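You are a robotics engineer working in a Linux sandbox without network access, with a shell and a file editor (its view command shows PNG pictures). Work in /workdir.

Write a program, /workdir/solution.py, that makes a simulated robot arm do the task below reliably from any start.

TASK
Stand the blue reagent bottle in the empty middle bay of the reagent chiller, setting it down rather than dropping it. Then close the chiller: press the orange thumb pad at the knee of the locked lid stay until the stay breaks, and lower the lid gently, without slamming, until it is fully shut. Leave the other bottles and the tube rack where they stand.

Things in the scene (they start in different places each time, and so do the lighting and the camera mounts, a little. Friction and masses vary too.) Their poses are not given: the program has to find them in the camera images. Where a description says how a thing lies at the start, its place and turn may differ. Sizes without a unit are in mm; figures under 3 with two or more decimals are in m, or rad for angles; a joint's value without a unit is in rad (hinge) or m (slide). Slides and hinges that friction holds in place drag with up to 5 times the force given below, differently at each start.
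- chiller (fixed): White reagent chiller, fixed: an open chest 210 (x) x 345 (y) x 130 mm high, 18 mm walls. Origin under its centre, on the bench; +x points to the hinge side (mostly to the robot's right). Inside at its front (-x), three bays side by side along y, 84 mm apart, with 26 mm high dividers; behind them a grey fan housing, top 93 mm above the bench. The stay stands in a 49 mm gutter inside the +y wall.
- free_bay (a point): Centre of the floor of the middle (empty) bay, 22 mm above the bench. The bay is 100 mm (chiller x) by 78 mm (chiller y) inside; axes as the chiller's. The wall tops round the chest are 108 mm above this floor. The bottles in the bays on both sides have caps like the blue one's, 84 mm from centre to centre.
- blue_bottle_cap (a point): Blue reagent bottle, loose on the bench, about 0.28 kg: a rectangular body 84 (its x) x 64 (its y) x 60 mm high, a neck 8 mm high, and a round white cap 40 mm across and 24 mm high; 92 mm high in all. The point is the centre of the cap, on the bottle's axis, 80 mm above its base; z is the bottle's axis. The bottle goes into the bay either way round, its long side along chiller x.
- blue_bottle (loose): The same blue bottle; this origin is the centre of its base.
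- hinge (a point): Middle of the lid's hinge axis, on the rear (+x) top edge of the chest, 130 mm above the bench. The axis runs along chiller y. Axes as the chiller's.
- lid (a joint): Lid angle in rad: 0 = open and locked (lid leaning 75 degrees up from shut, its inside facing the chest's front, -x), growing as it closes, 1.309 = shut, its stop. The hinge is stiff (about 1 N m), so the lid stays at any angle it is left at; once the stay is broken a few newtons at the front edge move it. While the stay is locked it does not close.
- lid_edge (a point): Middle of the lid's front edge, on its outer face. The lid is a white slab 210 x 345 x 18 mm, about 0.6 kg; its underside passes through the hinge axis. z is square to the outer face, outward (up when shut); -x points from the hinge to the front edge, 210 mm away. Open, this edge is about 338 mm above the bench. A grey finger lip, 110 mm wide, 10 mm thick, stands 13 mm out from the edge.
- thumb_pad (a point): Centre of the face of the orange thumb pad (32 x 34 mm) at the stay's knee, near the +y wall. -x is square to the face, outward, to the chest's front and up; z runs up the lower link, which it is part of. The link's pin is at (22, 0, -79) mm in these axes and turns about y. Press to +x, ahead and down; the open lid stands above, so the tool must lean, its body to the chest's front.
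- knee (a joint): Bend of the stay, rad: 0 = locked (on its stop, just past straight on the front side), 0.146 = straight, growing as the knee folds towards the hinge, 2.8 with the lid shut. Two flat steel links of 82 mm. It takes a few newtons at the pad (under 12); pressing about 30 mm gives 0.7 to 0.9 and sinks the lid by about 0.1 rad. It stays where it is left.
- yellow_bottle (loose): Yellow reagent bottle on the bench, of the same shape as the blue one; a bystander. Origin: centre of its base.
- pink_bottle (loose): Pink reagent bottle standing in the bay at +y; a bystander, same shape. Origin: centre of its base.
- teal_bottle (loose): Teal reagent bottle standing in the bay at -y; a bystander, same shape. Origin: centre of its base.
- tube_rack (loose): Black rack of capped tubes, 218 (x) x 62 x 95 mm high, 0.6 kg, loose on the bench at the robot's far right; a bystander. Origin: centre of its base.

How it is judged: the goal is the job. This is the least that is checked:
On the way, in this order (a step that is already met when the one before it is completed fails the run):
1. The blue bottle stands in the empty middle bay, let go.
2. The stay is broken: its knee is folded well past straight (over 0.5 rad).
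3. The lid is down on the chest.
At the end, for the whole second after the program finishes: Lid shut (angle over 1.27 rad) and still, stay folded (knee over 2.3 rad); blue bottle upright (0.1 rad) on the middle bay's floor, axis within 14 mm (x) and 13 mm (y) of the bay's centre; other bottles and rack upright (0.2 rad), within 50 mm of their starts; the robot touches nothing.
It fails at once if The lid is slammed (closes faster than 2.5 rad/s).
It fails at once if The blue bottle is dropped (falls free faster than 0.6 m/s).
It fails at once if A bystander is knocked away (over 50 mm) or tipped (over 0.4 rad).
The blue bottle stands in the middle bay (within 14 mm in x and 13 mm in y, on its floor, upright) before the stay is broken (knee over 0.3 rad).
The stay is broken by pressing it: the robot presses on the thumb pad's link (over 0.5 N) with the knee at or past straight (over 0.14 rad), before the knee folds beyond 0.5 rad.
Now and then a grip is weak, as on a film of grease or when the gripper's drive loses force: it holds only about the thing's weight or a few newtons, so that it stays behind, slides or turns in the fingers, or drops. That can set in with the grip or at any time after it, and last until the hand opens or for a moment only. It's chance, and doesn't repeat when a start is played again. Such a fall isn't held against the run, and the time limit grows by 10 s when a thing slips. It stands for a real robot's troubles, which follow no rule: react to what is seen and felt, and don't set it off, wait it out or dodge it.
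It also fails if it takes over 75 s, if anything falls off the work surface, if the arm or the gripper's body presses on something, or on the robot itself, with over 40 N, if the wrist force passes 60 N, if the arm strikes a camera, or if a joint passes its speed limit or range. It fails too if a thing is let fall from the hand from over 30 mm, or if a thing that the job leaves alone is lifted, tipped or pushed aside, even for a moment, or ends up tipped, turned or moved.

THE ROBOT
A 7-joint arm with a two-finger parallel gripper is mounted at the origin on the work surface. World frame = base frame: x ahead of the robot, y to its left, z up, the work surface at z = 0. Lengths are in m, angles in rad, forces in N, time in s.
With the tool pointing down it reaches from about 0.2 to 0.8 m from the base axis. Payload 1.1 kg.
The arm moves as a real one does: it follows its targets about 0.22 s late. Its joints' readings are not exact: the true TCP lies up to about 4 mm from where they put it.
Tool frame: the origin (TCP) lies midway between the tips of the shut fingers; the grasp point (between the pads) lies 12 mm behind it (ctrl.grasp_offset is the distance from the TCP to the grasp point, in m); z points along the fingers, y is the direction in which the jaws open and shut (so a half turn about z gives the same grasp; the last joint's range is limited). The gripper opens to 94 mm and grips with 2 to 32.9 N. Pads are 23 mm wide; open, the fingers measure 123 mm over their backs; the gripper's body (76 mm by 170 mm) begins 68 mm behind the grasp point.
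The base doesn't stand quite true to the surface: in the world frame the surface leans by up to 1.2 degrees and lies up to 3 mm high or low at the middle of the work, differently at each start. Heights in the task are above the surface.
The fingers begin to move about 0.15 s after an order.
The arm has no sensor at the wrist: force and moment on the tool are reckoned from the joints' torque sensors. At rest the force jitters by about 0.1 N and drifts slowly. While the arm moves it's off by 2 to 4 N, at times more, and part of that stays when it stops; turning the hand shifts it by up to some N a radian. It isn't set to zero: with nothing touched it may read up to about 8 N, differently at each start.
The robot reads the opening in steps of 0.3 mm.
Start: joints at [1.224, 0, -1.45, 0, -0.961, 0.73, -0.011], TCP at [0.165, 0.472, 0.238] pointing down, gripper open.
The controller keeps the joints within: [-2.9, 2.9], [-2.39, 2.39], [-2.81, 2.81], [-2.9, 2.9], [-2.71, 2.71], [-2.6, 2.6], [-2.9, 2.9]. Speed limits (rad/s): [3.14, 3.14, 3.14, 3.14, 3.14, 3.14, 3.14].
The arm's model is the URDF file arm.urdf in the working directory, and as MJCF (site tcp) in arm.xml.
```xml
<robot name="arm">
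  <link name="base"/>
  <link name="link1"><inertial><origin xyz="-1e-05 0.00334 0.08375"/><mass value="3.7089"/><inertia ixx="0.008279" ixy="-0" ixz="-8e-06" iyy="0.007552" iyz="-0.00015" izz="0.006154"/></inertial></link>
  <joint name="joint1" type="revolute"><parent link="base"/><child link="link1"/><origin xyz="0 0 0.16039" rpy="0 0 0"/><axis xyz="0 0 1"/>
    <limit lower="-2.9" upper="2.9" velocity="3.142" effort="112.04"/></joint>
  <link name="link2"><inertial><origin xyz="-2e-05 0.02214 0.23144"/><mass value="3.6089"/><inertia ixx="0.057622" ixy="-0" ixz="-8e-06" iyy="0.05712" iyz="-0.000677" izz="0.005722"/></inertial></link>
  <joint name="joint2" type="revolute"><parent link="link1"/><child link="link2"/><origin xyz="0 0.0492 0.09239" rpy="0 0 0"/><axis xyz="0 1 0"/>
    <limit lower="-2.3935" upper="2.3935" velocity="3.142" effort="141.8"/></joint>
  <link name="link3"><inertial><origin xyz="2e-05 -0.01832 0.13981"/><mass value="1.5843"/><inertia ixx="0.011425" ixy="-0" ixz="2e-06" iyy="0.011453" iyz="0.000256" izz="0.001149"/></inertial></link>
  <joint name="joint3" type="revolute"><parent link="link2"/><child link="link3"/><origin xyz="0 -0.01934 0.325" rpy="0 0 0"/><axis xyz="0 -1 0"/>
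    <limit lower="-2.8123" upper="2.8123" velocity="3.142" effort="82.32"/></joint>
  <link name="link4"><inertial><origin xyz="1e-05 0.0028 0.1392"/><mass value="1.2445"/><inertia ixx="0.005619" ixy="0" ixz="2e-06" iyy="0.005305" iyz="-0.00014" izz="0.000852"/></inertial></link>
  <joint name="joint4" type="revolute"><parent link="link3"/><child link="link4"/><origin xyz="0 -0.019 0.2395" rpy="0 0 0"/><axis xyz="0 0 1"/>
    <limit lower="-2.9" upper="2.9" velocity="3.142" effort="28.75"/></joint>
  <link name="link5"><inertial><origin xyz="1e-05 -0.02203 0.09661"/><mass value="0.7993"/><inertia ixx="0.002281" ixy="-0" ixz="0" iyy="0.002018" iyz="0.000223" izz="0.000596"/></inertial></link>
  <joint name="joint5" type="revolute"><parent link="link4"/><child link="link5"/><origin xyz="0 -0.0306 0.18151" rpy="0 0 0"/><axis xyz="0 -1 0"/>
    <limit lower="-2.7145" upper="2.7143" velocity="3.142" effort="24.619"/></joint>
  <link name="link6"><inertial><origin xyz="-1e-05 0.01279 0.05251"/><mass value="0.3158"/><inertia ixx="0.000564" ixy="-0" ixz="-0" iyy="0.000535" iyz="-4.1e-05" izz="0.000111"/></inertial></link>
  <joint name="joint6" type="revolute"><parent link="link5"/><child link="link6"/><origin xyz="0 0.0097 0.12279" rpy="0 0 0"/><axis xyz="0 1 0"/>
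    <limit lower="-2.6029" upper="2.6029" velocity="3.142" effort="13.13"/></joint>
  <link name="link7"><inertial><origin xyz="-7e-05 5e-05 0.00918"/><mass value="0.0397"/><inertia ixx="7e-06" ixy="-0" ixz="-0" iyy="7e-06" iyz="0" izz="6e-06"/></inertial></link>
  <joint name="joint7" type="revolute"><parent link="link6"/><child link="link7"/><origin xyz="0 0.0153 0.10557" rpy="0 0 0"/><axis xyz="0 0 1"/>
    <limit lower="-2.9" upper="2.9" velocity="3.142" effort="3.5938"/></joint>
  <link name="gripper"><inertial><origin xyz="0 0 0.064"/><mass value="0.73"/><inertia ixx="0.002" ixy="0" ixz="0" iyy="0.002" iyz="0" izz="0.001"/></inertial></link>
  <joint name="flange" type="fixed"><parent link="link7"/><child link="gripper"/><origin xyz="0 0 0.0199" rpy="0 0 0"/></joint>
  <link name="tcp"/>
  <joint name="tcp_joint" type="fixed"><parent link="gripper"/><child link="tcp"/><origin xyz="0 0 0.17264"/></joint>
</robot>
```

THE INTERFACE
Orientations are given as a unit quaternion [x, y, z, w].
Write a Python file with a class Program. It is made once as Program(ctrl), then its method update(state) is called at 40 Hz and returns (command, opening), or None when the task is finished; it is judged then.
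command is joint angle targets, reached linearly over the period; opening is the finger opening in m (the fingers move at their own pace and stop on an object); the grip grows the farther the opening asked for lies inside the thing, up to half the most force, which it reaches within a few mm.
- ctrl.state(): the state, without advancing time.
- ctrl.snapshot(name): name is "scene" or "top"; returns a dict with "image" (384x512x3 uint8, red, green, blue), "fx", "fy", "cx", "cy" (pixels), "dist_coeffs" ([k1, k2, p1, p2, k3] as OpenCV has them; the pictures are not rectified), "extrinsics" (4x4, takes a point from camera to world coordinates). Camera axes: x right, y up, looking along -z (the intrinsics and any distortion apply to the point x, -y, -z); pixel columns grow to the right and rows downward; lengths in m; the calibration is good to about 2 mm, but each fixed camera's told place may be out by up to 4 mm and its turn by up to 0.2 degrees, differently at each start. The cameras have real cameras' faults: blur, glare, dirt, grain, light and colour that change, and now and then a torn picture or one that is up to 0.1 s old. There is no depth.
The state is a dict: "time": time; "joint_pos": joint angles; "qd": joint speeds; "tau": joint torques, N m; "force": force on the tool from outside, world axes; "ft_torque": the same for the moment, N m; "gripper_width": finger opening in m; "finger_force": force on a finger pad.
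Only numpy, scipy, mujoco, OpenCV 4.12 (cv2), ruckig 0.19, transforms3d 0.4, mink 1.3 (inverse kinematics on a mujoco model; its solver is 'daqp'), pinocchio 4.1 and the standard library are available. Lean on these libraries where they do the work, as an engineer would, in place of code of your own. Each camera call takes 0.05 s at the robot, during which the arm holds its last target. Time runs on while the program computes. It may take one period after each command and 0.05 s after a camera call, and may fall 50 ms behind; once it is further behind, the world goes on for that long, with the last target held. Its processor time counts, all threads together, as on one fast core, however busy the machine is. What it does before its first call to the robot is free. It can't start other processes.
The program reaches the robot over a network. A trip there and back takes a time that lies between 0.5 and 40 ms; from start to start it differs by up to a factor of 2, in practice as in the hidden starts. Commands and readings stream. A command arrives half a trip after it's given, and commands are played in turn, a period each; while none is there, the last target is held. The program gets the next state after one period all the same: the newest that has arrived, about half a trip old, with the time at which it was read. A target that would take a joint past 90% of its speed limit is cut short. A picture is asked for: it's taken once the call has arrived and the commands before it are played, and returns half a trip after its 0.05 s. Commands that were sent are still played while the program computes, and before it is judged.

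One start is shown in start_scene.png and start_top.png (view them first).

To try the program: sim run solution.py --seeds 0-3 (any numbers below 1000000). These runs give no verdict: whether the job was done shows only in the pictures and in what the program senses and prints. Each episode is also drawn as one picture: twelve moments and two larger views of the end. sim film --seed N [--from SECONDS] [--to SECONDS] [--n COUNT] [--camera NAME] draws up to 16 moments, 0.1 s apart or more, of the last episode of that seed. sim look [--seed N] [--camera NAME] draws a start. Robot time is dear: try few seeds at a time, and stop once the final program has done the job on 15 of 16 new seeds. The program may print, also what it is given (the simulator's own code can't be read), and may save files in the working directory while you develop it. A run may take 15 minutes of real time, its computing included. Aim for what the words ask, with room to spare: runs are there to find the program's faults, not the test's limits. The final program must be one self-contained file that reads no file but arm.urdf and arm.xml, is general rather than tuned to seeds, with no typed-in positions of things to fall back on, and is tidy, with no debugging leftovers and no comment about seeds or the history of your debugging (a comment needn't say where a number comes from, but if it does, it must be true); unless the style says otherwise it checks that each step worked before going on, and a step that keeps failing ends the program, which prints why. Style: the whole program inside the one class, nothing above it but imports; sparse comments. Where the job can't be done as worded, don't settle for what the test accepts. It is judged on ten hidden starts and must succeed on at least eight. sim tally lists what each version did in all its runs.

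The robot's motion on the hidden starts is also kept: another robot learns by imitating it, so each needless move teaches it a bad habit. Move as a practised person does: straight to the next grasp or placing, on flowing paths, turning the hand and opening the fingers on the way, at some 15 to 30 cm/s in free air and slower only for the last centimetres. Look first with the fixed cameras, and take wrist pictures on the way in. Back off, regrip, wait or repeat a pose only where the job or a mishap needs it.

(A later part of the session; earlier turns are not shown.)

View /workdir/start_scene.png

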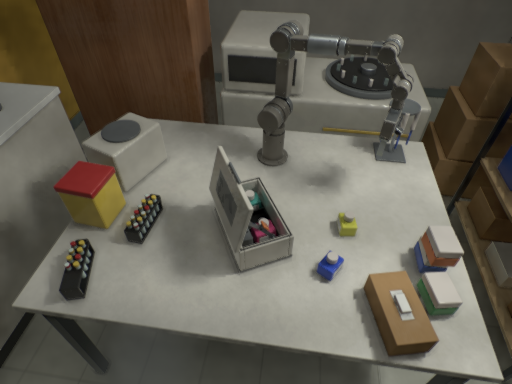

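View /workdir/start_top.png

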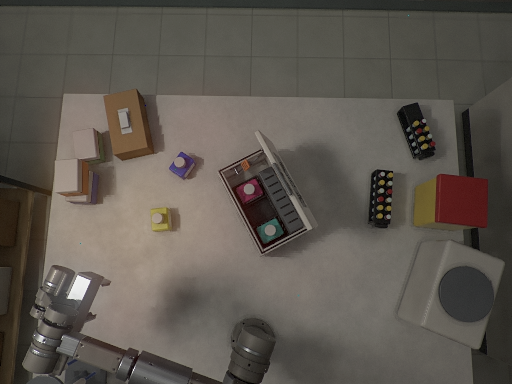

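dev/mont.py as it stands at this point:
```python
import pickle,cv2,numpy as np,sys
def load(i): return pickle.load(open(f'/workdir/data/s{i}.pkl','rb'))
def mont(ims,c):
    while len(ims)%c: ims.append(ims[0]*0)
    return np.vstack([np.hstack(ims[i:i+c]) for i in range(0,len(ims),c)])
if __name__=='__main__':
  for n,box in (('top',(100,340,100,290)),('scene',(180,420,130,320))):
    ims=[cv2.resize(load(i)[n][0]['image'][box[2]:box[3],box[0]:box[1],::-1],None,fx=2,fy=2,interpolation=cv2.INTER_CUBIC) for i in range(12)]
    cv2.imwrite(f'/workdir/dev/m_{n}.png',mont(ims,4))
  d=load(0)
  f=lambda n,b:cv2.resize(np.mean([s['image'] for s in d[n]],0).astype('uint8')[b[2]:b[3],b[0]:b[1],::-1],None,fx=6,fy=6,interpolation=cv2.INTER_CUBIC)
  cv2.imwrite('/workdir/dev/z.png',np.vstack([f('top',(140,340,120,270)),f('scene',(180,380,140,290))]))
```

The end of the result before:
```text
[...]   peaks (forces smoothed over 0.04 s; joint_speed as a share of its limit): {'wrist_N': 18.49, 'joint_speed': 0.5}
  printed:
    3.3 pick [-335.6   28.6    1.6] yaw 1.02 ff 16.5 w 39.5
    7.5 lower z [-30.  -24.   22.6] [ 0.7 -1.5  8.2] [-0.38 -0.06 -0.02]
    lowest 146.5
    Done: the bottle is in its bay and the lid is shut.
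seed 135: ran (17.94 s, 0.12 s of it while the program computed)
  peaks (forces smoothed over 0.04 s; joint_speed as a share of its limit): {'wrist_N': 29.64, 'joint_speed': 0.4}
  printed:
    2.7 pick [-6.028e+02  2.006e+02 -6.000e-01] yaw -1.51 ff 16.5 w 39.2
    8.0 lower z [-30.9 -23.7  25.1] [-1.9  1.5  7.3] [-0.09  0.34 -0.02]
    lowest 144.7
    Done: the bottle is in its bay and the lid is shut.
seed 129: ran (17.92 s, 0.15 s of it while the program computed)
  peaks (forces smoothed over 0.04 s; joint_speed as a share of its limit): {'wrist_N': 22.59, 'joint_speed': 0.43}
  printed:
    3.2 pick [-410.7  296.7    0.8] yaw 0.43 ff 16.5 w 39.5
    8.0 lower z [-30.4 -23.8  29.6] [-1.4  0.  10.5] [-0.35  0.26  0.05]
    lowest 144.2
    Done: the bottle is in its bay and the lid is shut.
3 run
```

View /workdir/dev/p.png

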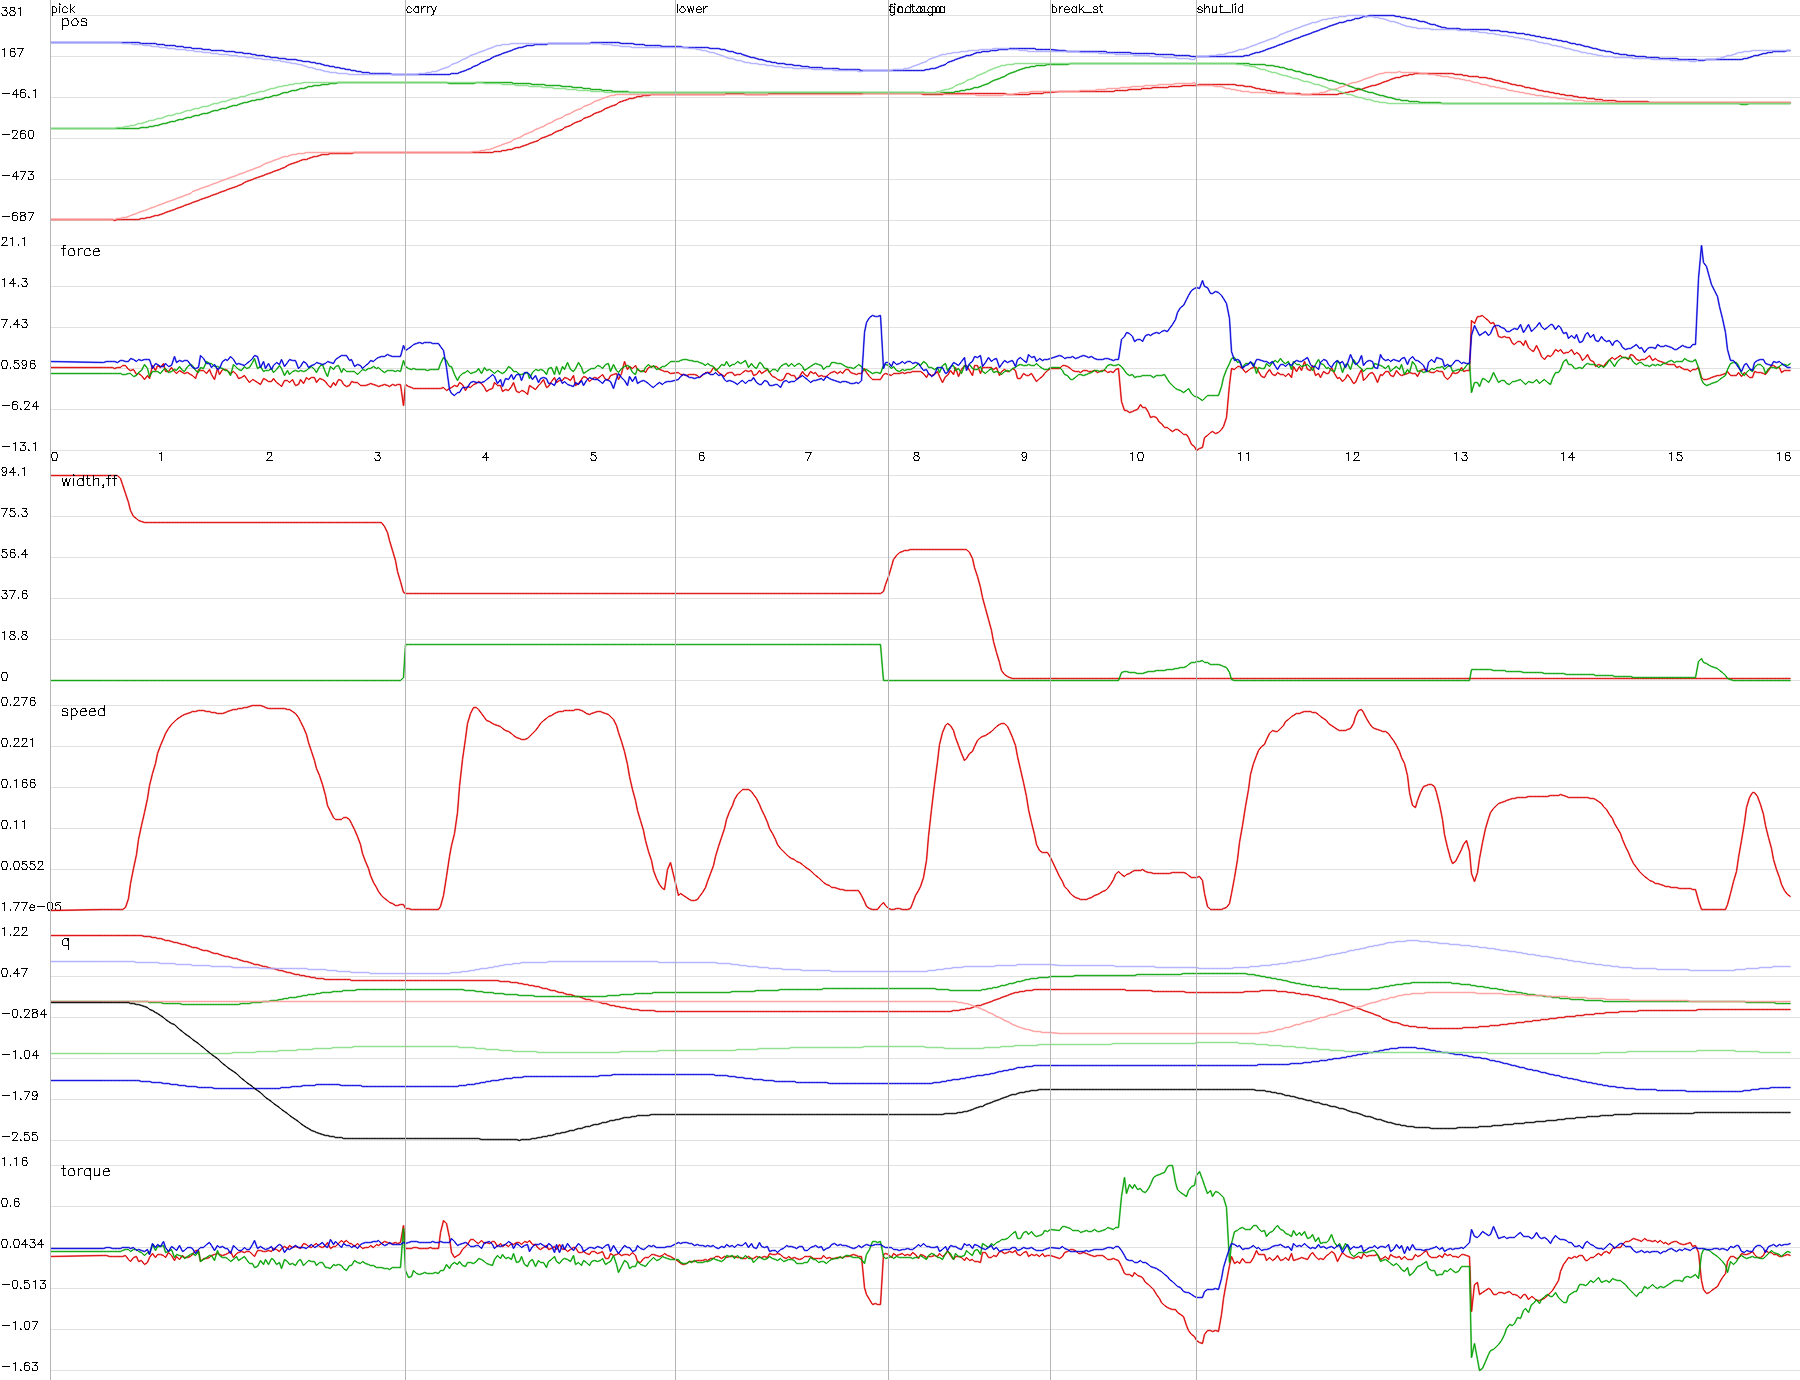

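```bash
cd /workdir; python - <<'E'
import pickle,glob,numpy as np
F=[]
for f in glob.glob('data/r[0-9]*.pkl'):
    L=pickle.load(open(f,'rb'));A=np.array(L['log']);t=[t for t,n in L['marks'] if n=='break_stay']
    if not t: continue
    A=A[A[:,0]>=t[0]];k=np.argmax((np.arctan2(A[:,1]+.042,A[:,3]-.107)-.448)>.32);F.append(np.linalg.norm(A[k,7:10]-A[0,7:10]))
print('press force at end of stroke',len(F),np.min(F),np.max(F))
E
sim run solution.py --seeds 2000-2007 | grep -v 'printed\|drawn'
```

```text
press force at end of stroke 32 12.017178851842852 29.82584458457963
seed 2000: ran (18.17 s, 0.23 s of it while the program computed)
  peaks (forces smoothed over 0.04 s; joint_speed as a share of its limit): {'wrist_N': 22.07, 'joint_speed': 0.32}
    Done: the bottle is in its bay and the lid is shut.
seed 2001: ran (17.37 s, 0.23 s of it while the program computed)
  peaks (forces smoothed over 0.04 s; joint_speed as a share of its limit): {'wrist_N': 26.35, 'joint_speed': 0.5}
    Done: the bottle is in its bay and the lid is shut.
seed 2002: ran (17.97 s, 0.18 s of it while the program computed)
  peaks (forces smoothed over 0.04 s; joint_speed as a share of its limit): {'wrist_N': 18.63, 'joint_speed': 0.39}
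    Done: the bottle is in its bay and the lid is shut.
seed 2003: ran (17.92 s, 0.24 s of it while the program computed)
  peaks (forces smoothed over 0.04 s; joint_speed as a share of its limit): {'wrist_N': 22.33, 'joint_speed': 0.59}
    Done: the bottle is in its bay and the lid is shut.
seed 2004: ran (17.88 s, 0.12 s of it while the program computed)
  peaks (forces smoothed over 0.04 s; joint_speed as a share of its limit): {'wrist_N': 15.28, 'joint_speed': 0.53}
    Done: the bottle is in its bay and the lid is shut.
seed 2005: ran (17.72 s, 0.2 s of it while the program computed)
  peaks (forces smoothed over 0.04 s; joint_speed as a share of its limit): {'wrist_N': 25.55, 'joint_speed': 0.53}
    The pictures of the bay are unclear; going by the felt touch-down.
    Done: the bottle is in its bay and the lid is shut.
seed 2006: ran (17.84 s, 0.18 s of it while the program computed)
  peaks (forces smoothed over 0.04 s; joint_speed as a share of its limit): {'wrist_N': 20.45, 'joint_speed': 0.32}
    Done: the bottle is in its bay and the lid is shut.
seed 2007: ran (17.22 s, 0.11 s of it while the program computed)
  peaks (forces smoothed over 0.04 s; joint_speed as a share of its limit): {'wrist_N': 21.28, 'joint_speed': 0.62}
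    Done: the bottle is in its bay and the lid is shut.
8 run
```

```bash
cd /workdir; sim run solution.py --seeds 2008-2015 | grep -v 'printed\|drawn'; python - <<'E'
import sys,glob;sys.path.insert(0,'dev')
from mont import *
ims=[]
for s in range(2000,2016):
    im=cv2.imread(glob.glob(f'pics/film_*_{s}.png')[0]);h=im.shape[0]
    a=cv2.resize(im[225*2:225*3,0:300][50:190,90:250],(240,210));k=im[225:450,600:900]
    b=im[h-310:h-70,780:1120];c=cv2.resize(k[60:180,110:220],(140,240),interpolation=cv2.INTER_CUBIC)
    t=np.hstack([c,b]);cv2.putText(t,str(s),(3,15),0,.5,(0,255,0));ims.append(t)
cv2.imwrite('dev/z.png',mont(ims,4))
E
sim tally solution.py | tail -25
```

View /workdir/dev/z.png

```text
seed 2008: ran (17.41 s, 0.14 s of it while the program computed)
  peaks (forces smoothed over 0.04 s; joint_speed as a share of its limit): {'wrist_N': 21.08, 'joint_speed': 0.44}
    Done: the bottle is in its bay and the lid is shut.
seed 2009: ran (18.25 s, 0.28 s of it while the program computed)
  peaks (forces smoothed over 0.04 s; joint_speed as a share of its limit): {'wrist_N': 26.1, 'joint_speed': 0.35}
    Done: the bottle is in its bay and the lid is shut.
seed 2010: ran (17.46 s, 0.17 s of it while the program computed)
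  peaks (forces smoothed over 0.04 s; joint_speed as a share of its limit): {'wrist_N': 22.37, 'joint_speed': 0.32}
    Done: the bottle is in its bay and the lid is shut.
seed 2011: ran (17.52 s, 0.17 s of it while the program computed)
  peaks (forces smoothed over 0.04 s; joint_speed as a share of its limit): {'wrist_N': 19.25, 'joint_speed': 0.34}
    Done: the bottle is in its bay and the lid is shut.
seed 2012: ran (17.73 s, 0.12 s of it while the program computed)
  peaks (forces smoothed over 0.04 s; joint_speed as a share of its limit): {'wrist_N': 24.39, 'joint_speed': 0.44}
    Done: the bottle is in its bay and the lid is shut.
seed 2013: ran (17.72 s, 0.33 s of it while the program computed)
  peaks (forces smoothed over 0.04 s; joint_speed as a share of its limit): {'wrist_N': 23.47, 'joint_speed': 0.43}
    Done: the bottle is in its bay and the lid is shut.
seed 2014: ran (17.28 s, 0.1 s of it while the program computed)
  peaks (forces smoothed over 0.04 s; joint_speed as a share of its limit): {'wrist_N': 28.29, 'joint_speed': 0.4}
    Done: the bottle is in its bay and the lid is shut.
seed 2015: ran (17.31 s, 0.23 s of it while the program computed)
  peaks (forces smoothed over 0.04 s; joint_speed as a share of its limit): {'wrist_N': 14.69, 'joint_speed': 0.51}
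    Done: the bottle is in its bay and the lid is shut.
8 run
versions 1-8: 25 runs
version 9, dev/grab.py: 40 runs, on seeds 100-139; peak wrist force 0 N, highest fall 0 mm, largest shift of a thing to be left alone 0 mm
version 10, dev/run.py: 8 runs, on seeds 110,114-115,118-120,129,135; peak wrist force 30 N, highest fall 0 mm, largest shift of a thing to be left alone 0 mm
version 11, dev/run.py: 8 runs, on seeds 200-207; peak wrist force 48 N, highest fall 0 mm, largest shift of a thing to be left alone 0 mm
version 12, dev/run.py: 1 runs, on seeds 203; peak wrist force 22 N, highest fall 0 mm, largest shift of a thing to be left alone 0 mm
version 13, dev/run.py: 1 runs, on seeds 30; peak wrist force 15 N, highest fall 0 mm, largest shift of a thing to be left alone 0 mm
version 14, dev/run.py: 1 runs, on seeds 31; peak wrist force 20 N, highest fall 0 mm, largest shift of a thing to be left alone 0 mm
version 15, dev/run.py: 1 runs, on seeds 32; peak wrist force 22 N, highest fall 0 mm, largest shift of a thing to be left alone 0 mm
version 16, dev/run.py: 1 runs, on seeds 33; peak wrist force 17 N, highest fall 138 mm, largest shift of a thing to be left alone 0 mm
version 17, solution.py: 8 runs, on seeds 1000-1007; peak wrist force 45 N, highest fall 0 mm, largest shift of a thing to be left alone 0 mm
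version 18, dev/run.py: 1 runs, on seeds 1004; peak wrist force 45 N, highest fall 0 mm, largest shift of a thing to be left alone 0 mm
version 19, dev/run.py: 3 runs, on seeds 129,135,1004; peak wrist force 30 N, highest fall 0 mm, largest shift of a thing to be left alone 0 mm
version 20, solution.py as it stands: 16 runs, on seeds 2000-2015; peak wrist force 28 N, highest fall 0 mm, largest shift of a thing to be left alone 0 mm
```

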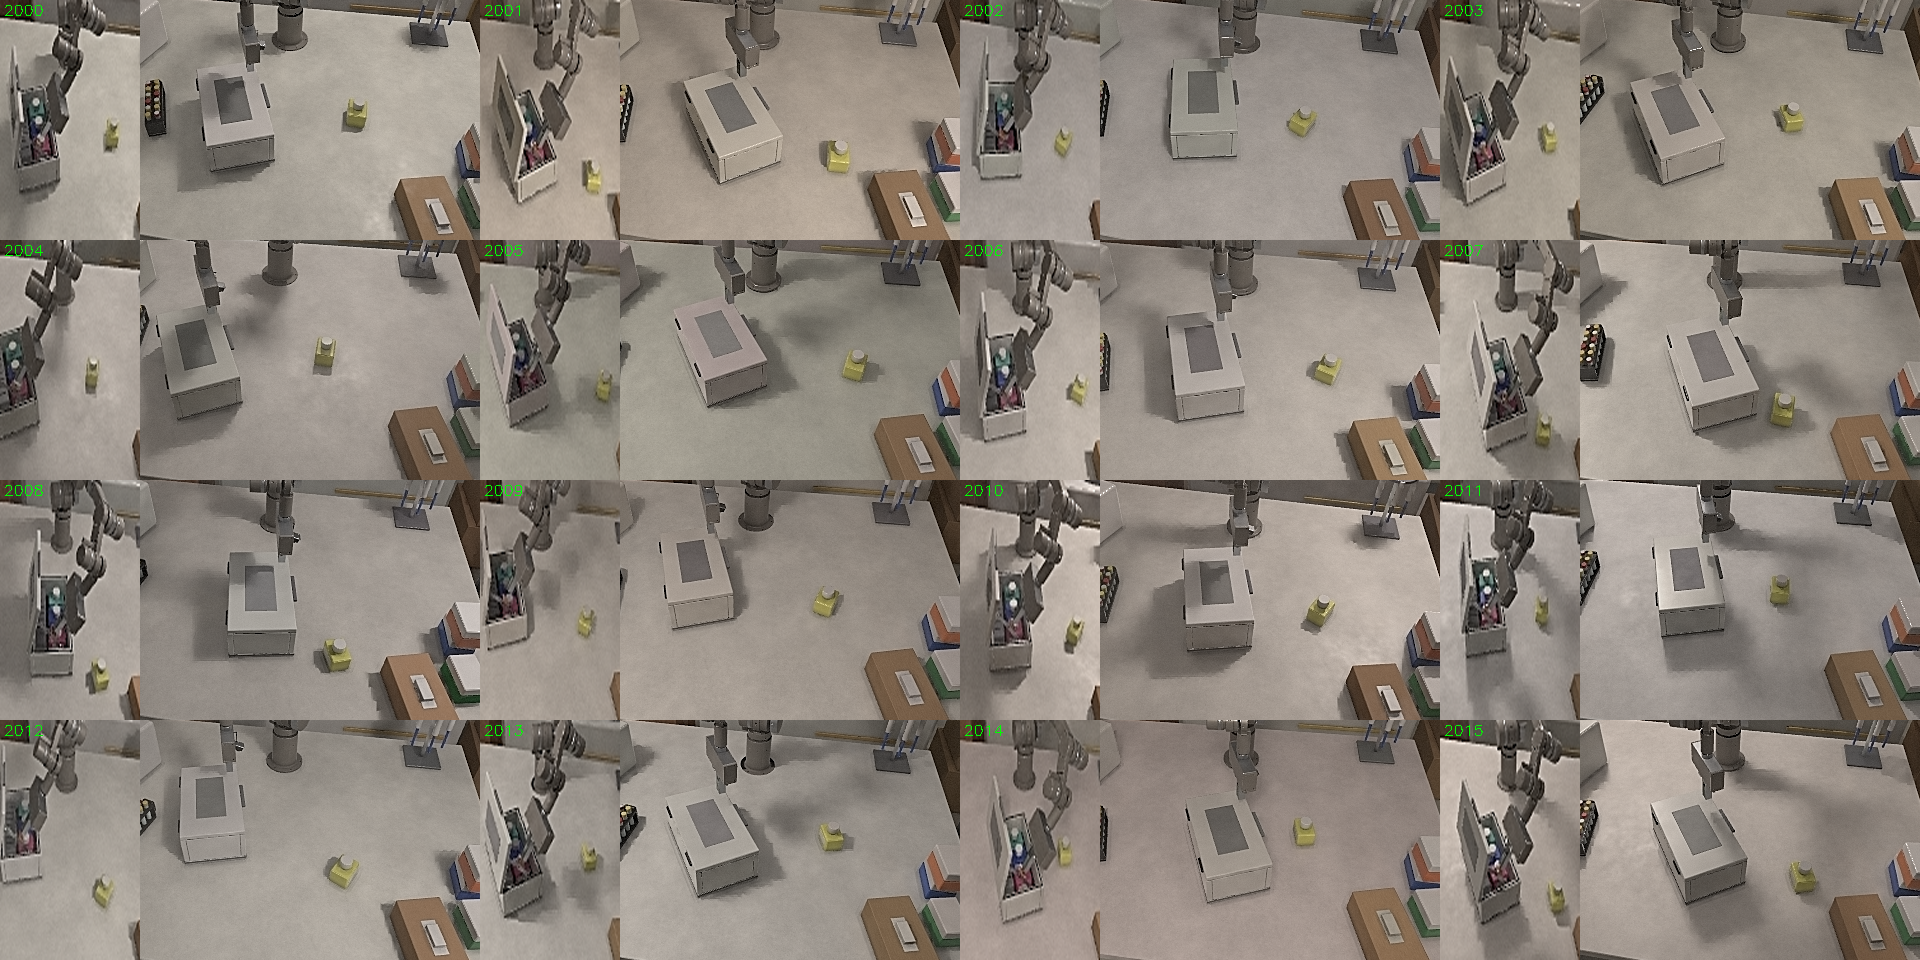

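```bash
cd /workdir; f=$(sim film --seed 2005 --from 8.5 --to 12 --n 4 --camera top | awk '{print $2}'); python -c "
import cv2;im=cv2.imread('$f');print(im.shape);cv2.imwrite('dev/z.png',cv2.resize(im,None,fx=1.6,fy=1.6,interpolation=cv2.INTER_CUBIC))"; sim tally | head -12; grep -n "seed\|open(" solution.py
```

View /workdir/dev/z.png

```text
(900, 1200, 3)
versions 1-8: 25 runs
version 9, dev/grab.py: 40 runs, on seeds 100-139; peak wrist force 0 N, highest fall 0 mm, largest shift of a thing to be left alone 0 mm
version 10, dev/run.py: 8 runs, on seeds 110,114-115,118-120,129,135; peak wrist force 30 N, highest fall 0 mm, largest shift of a thing to be left alone 0 mm
version 11, dev/run.py: 8 runs, on seeds 200-207; peak wrist force 48 N, highest fall 0 mm, largest shift of a thing to be left alone 0 mm
version 12, dev/run.py: 1 runs, on seeds 203; peak wrist force 22 N, highest fall 0 mm, largest shift of a thing to be left alone 0 mm
version 13, dev/run.py: 1 runs, on seeds 30; peak wrist force 15 N, highest fall 0 mm, largest shift of a thing to be left alone 0 mm
version 14, dev/run.py: 1 runs, on seeds 31; peak wrist force 20 N, highest fall 0 mm, largest shift of a thing to be left alone 0 mm
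version 15, dev/run.py: 1 runs, on seeds 32; peak wrist force 22 N, highest fall 0 mm, largest shift of a thing to be left alone 0 mm
version 16, dev/run.py: 1 runs, on seeds 33; peak wrist force 17 N, highest fall 138 mm, largest shift of a thing to be left alone 0 mm
version 17, solution.py: 8 runs, on seeds 1000-1007; peak wrist force 45 N, highest fall 0 mm, largest shift of a thing to be left alone 0 mm
version 18, dev/run.py: 1 runs, on seeds 1004; peak wrist force 45 N, highest fall 0 mm, largest shift of a thing to be left alone 0 mm
version 19, dev/run.py: 3 runs, on seeds 129,135,1004; peak wrist force 30 N, highest fall 0 mm, largest shift of a thing to be left alone 0 mm
```

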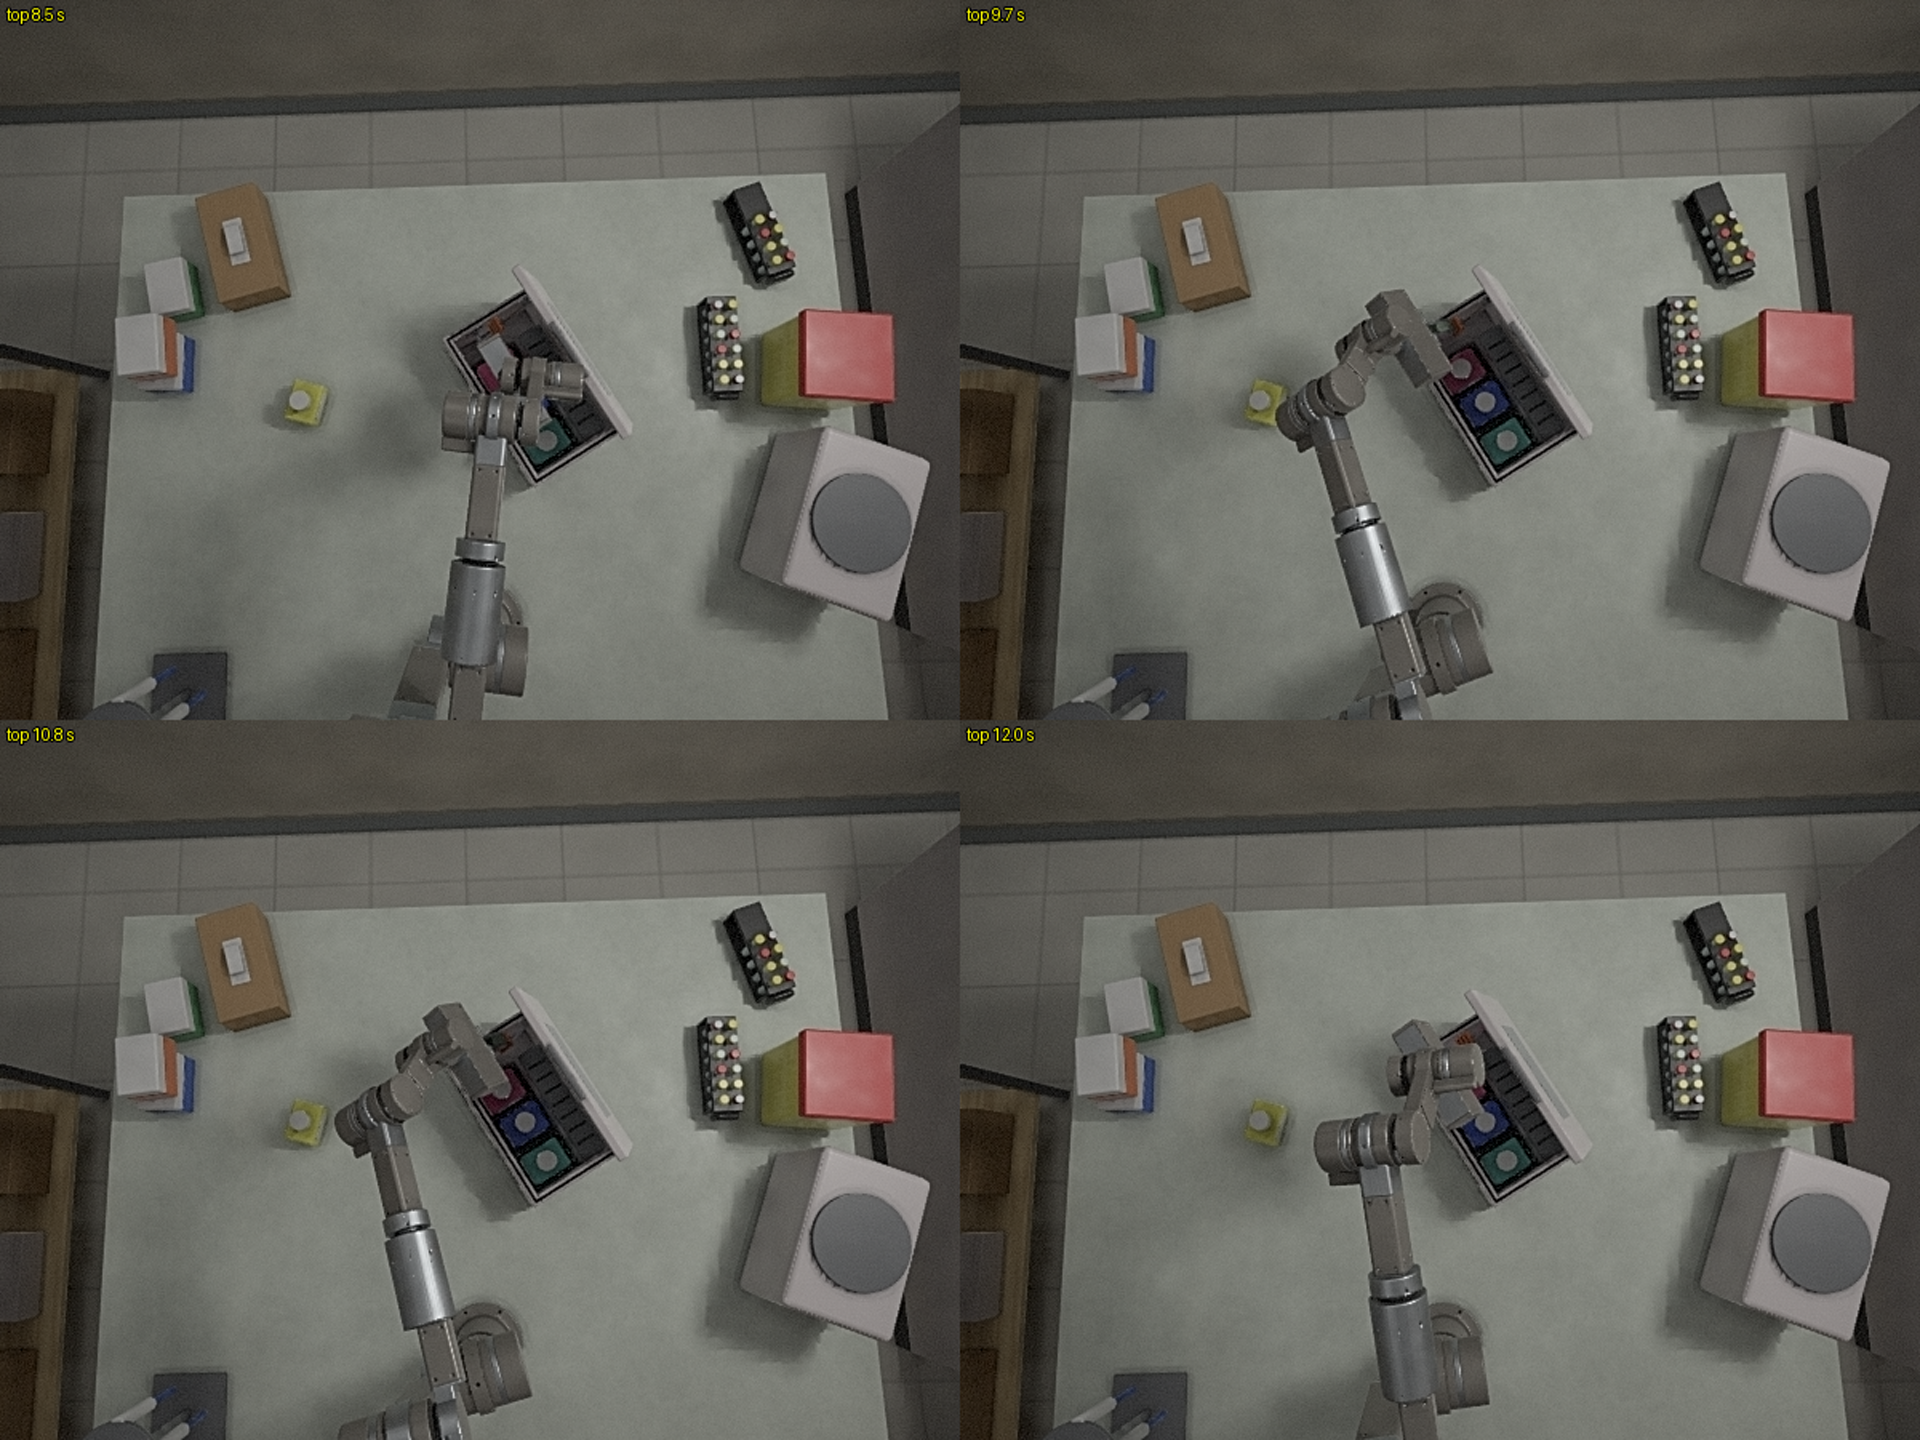

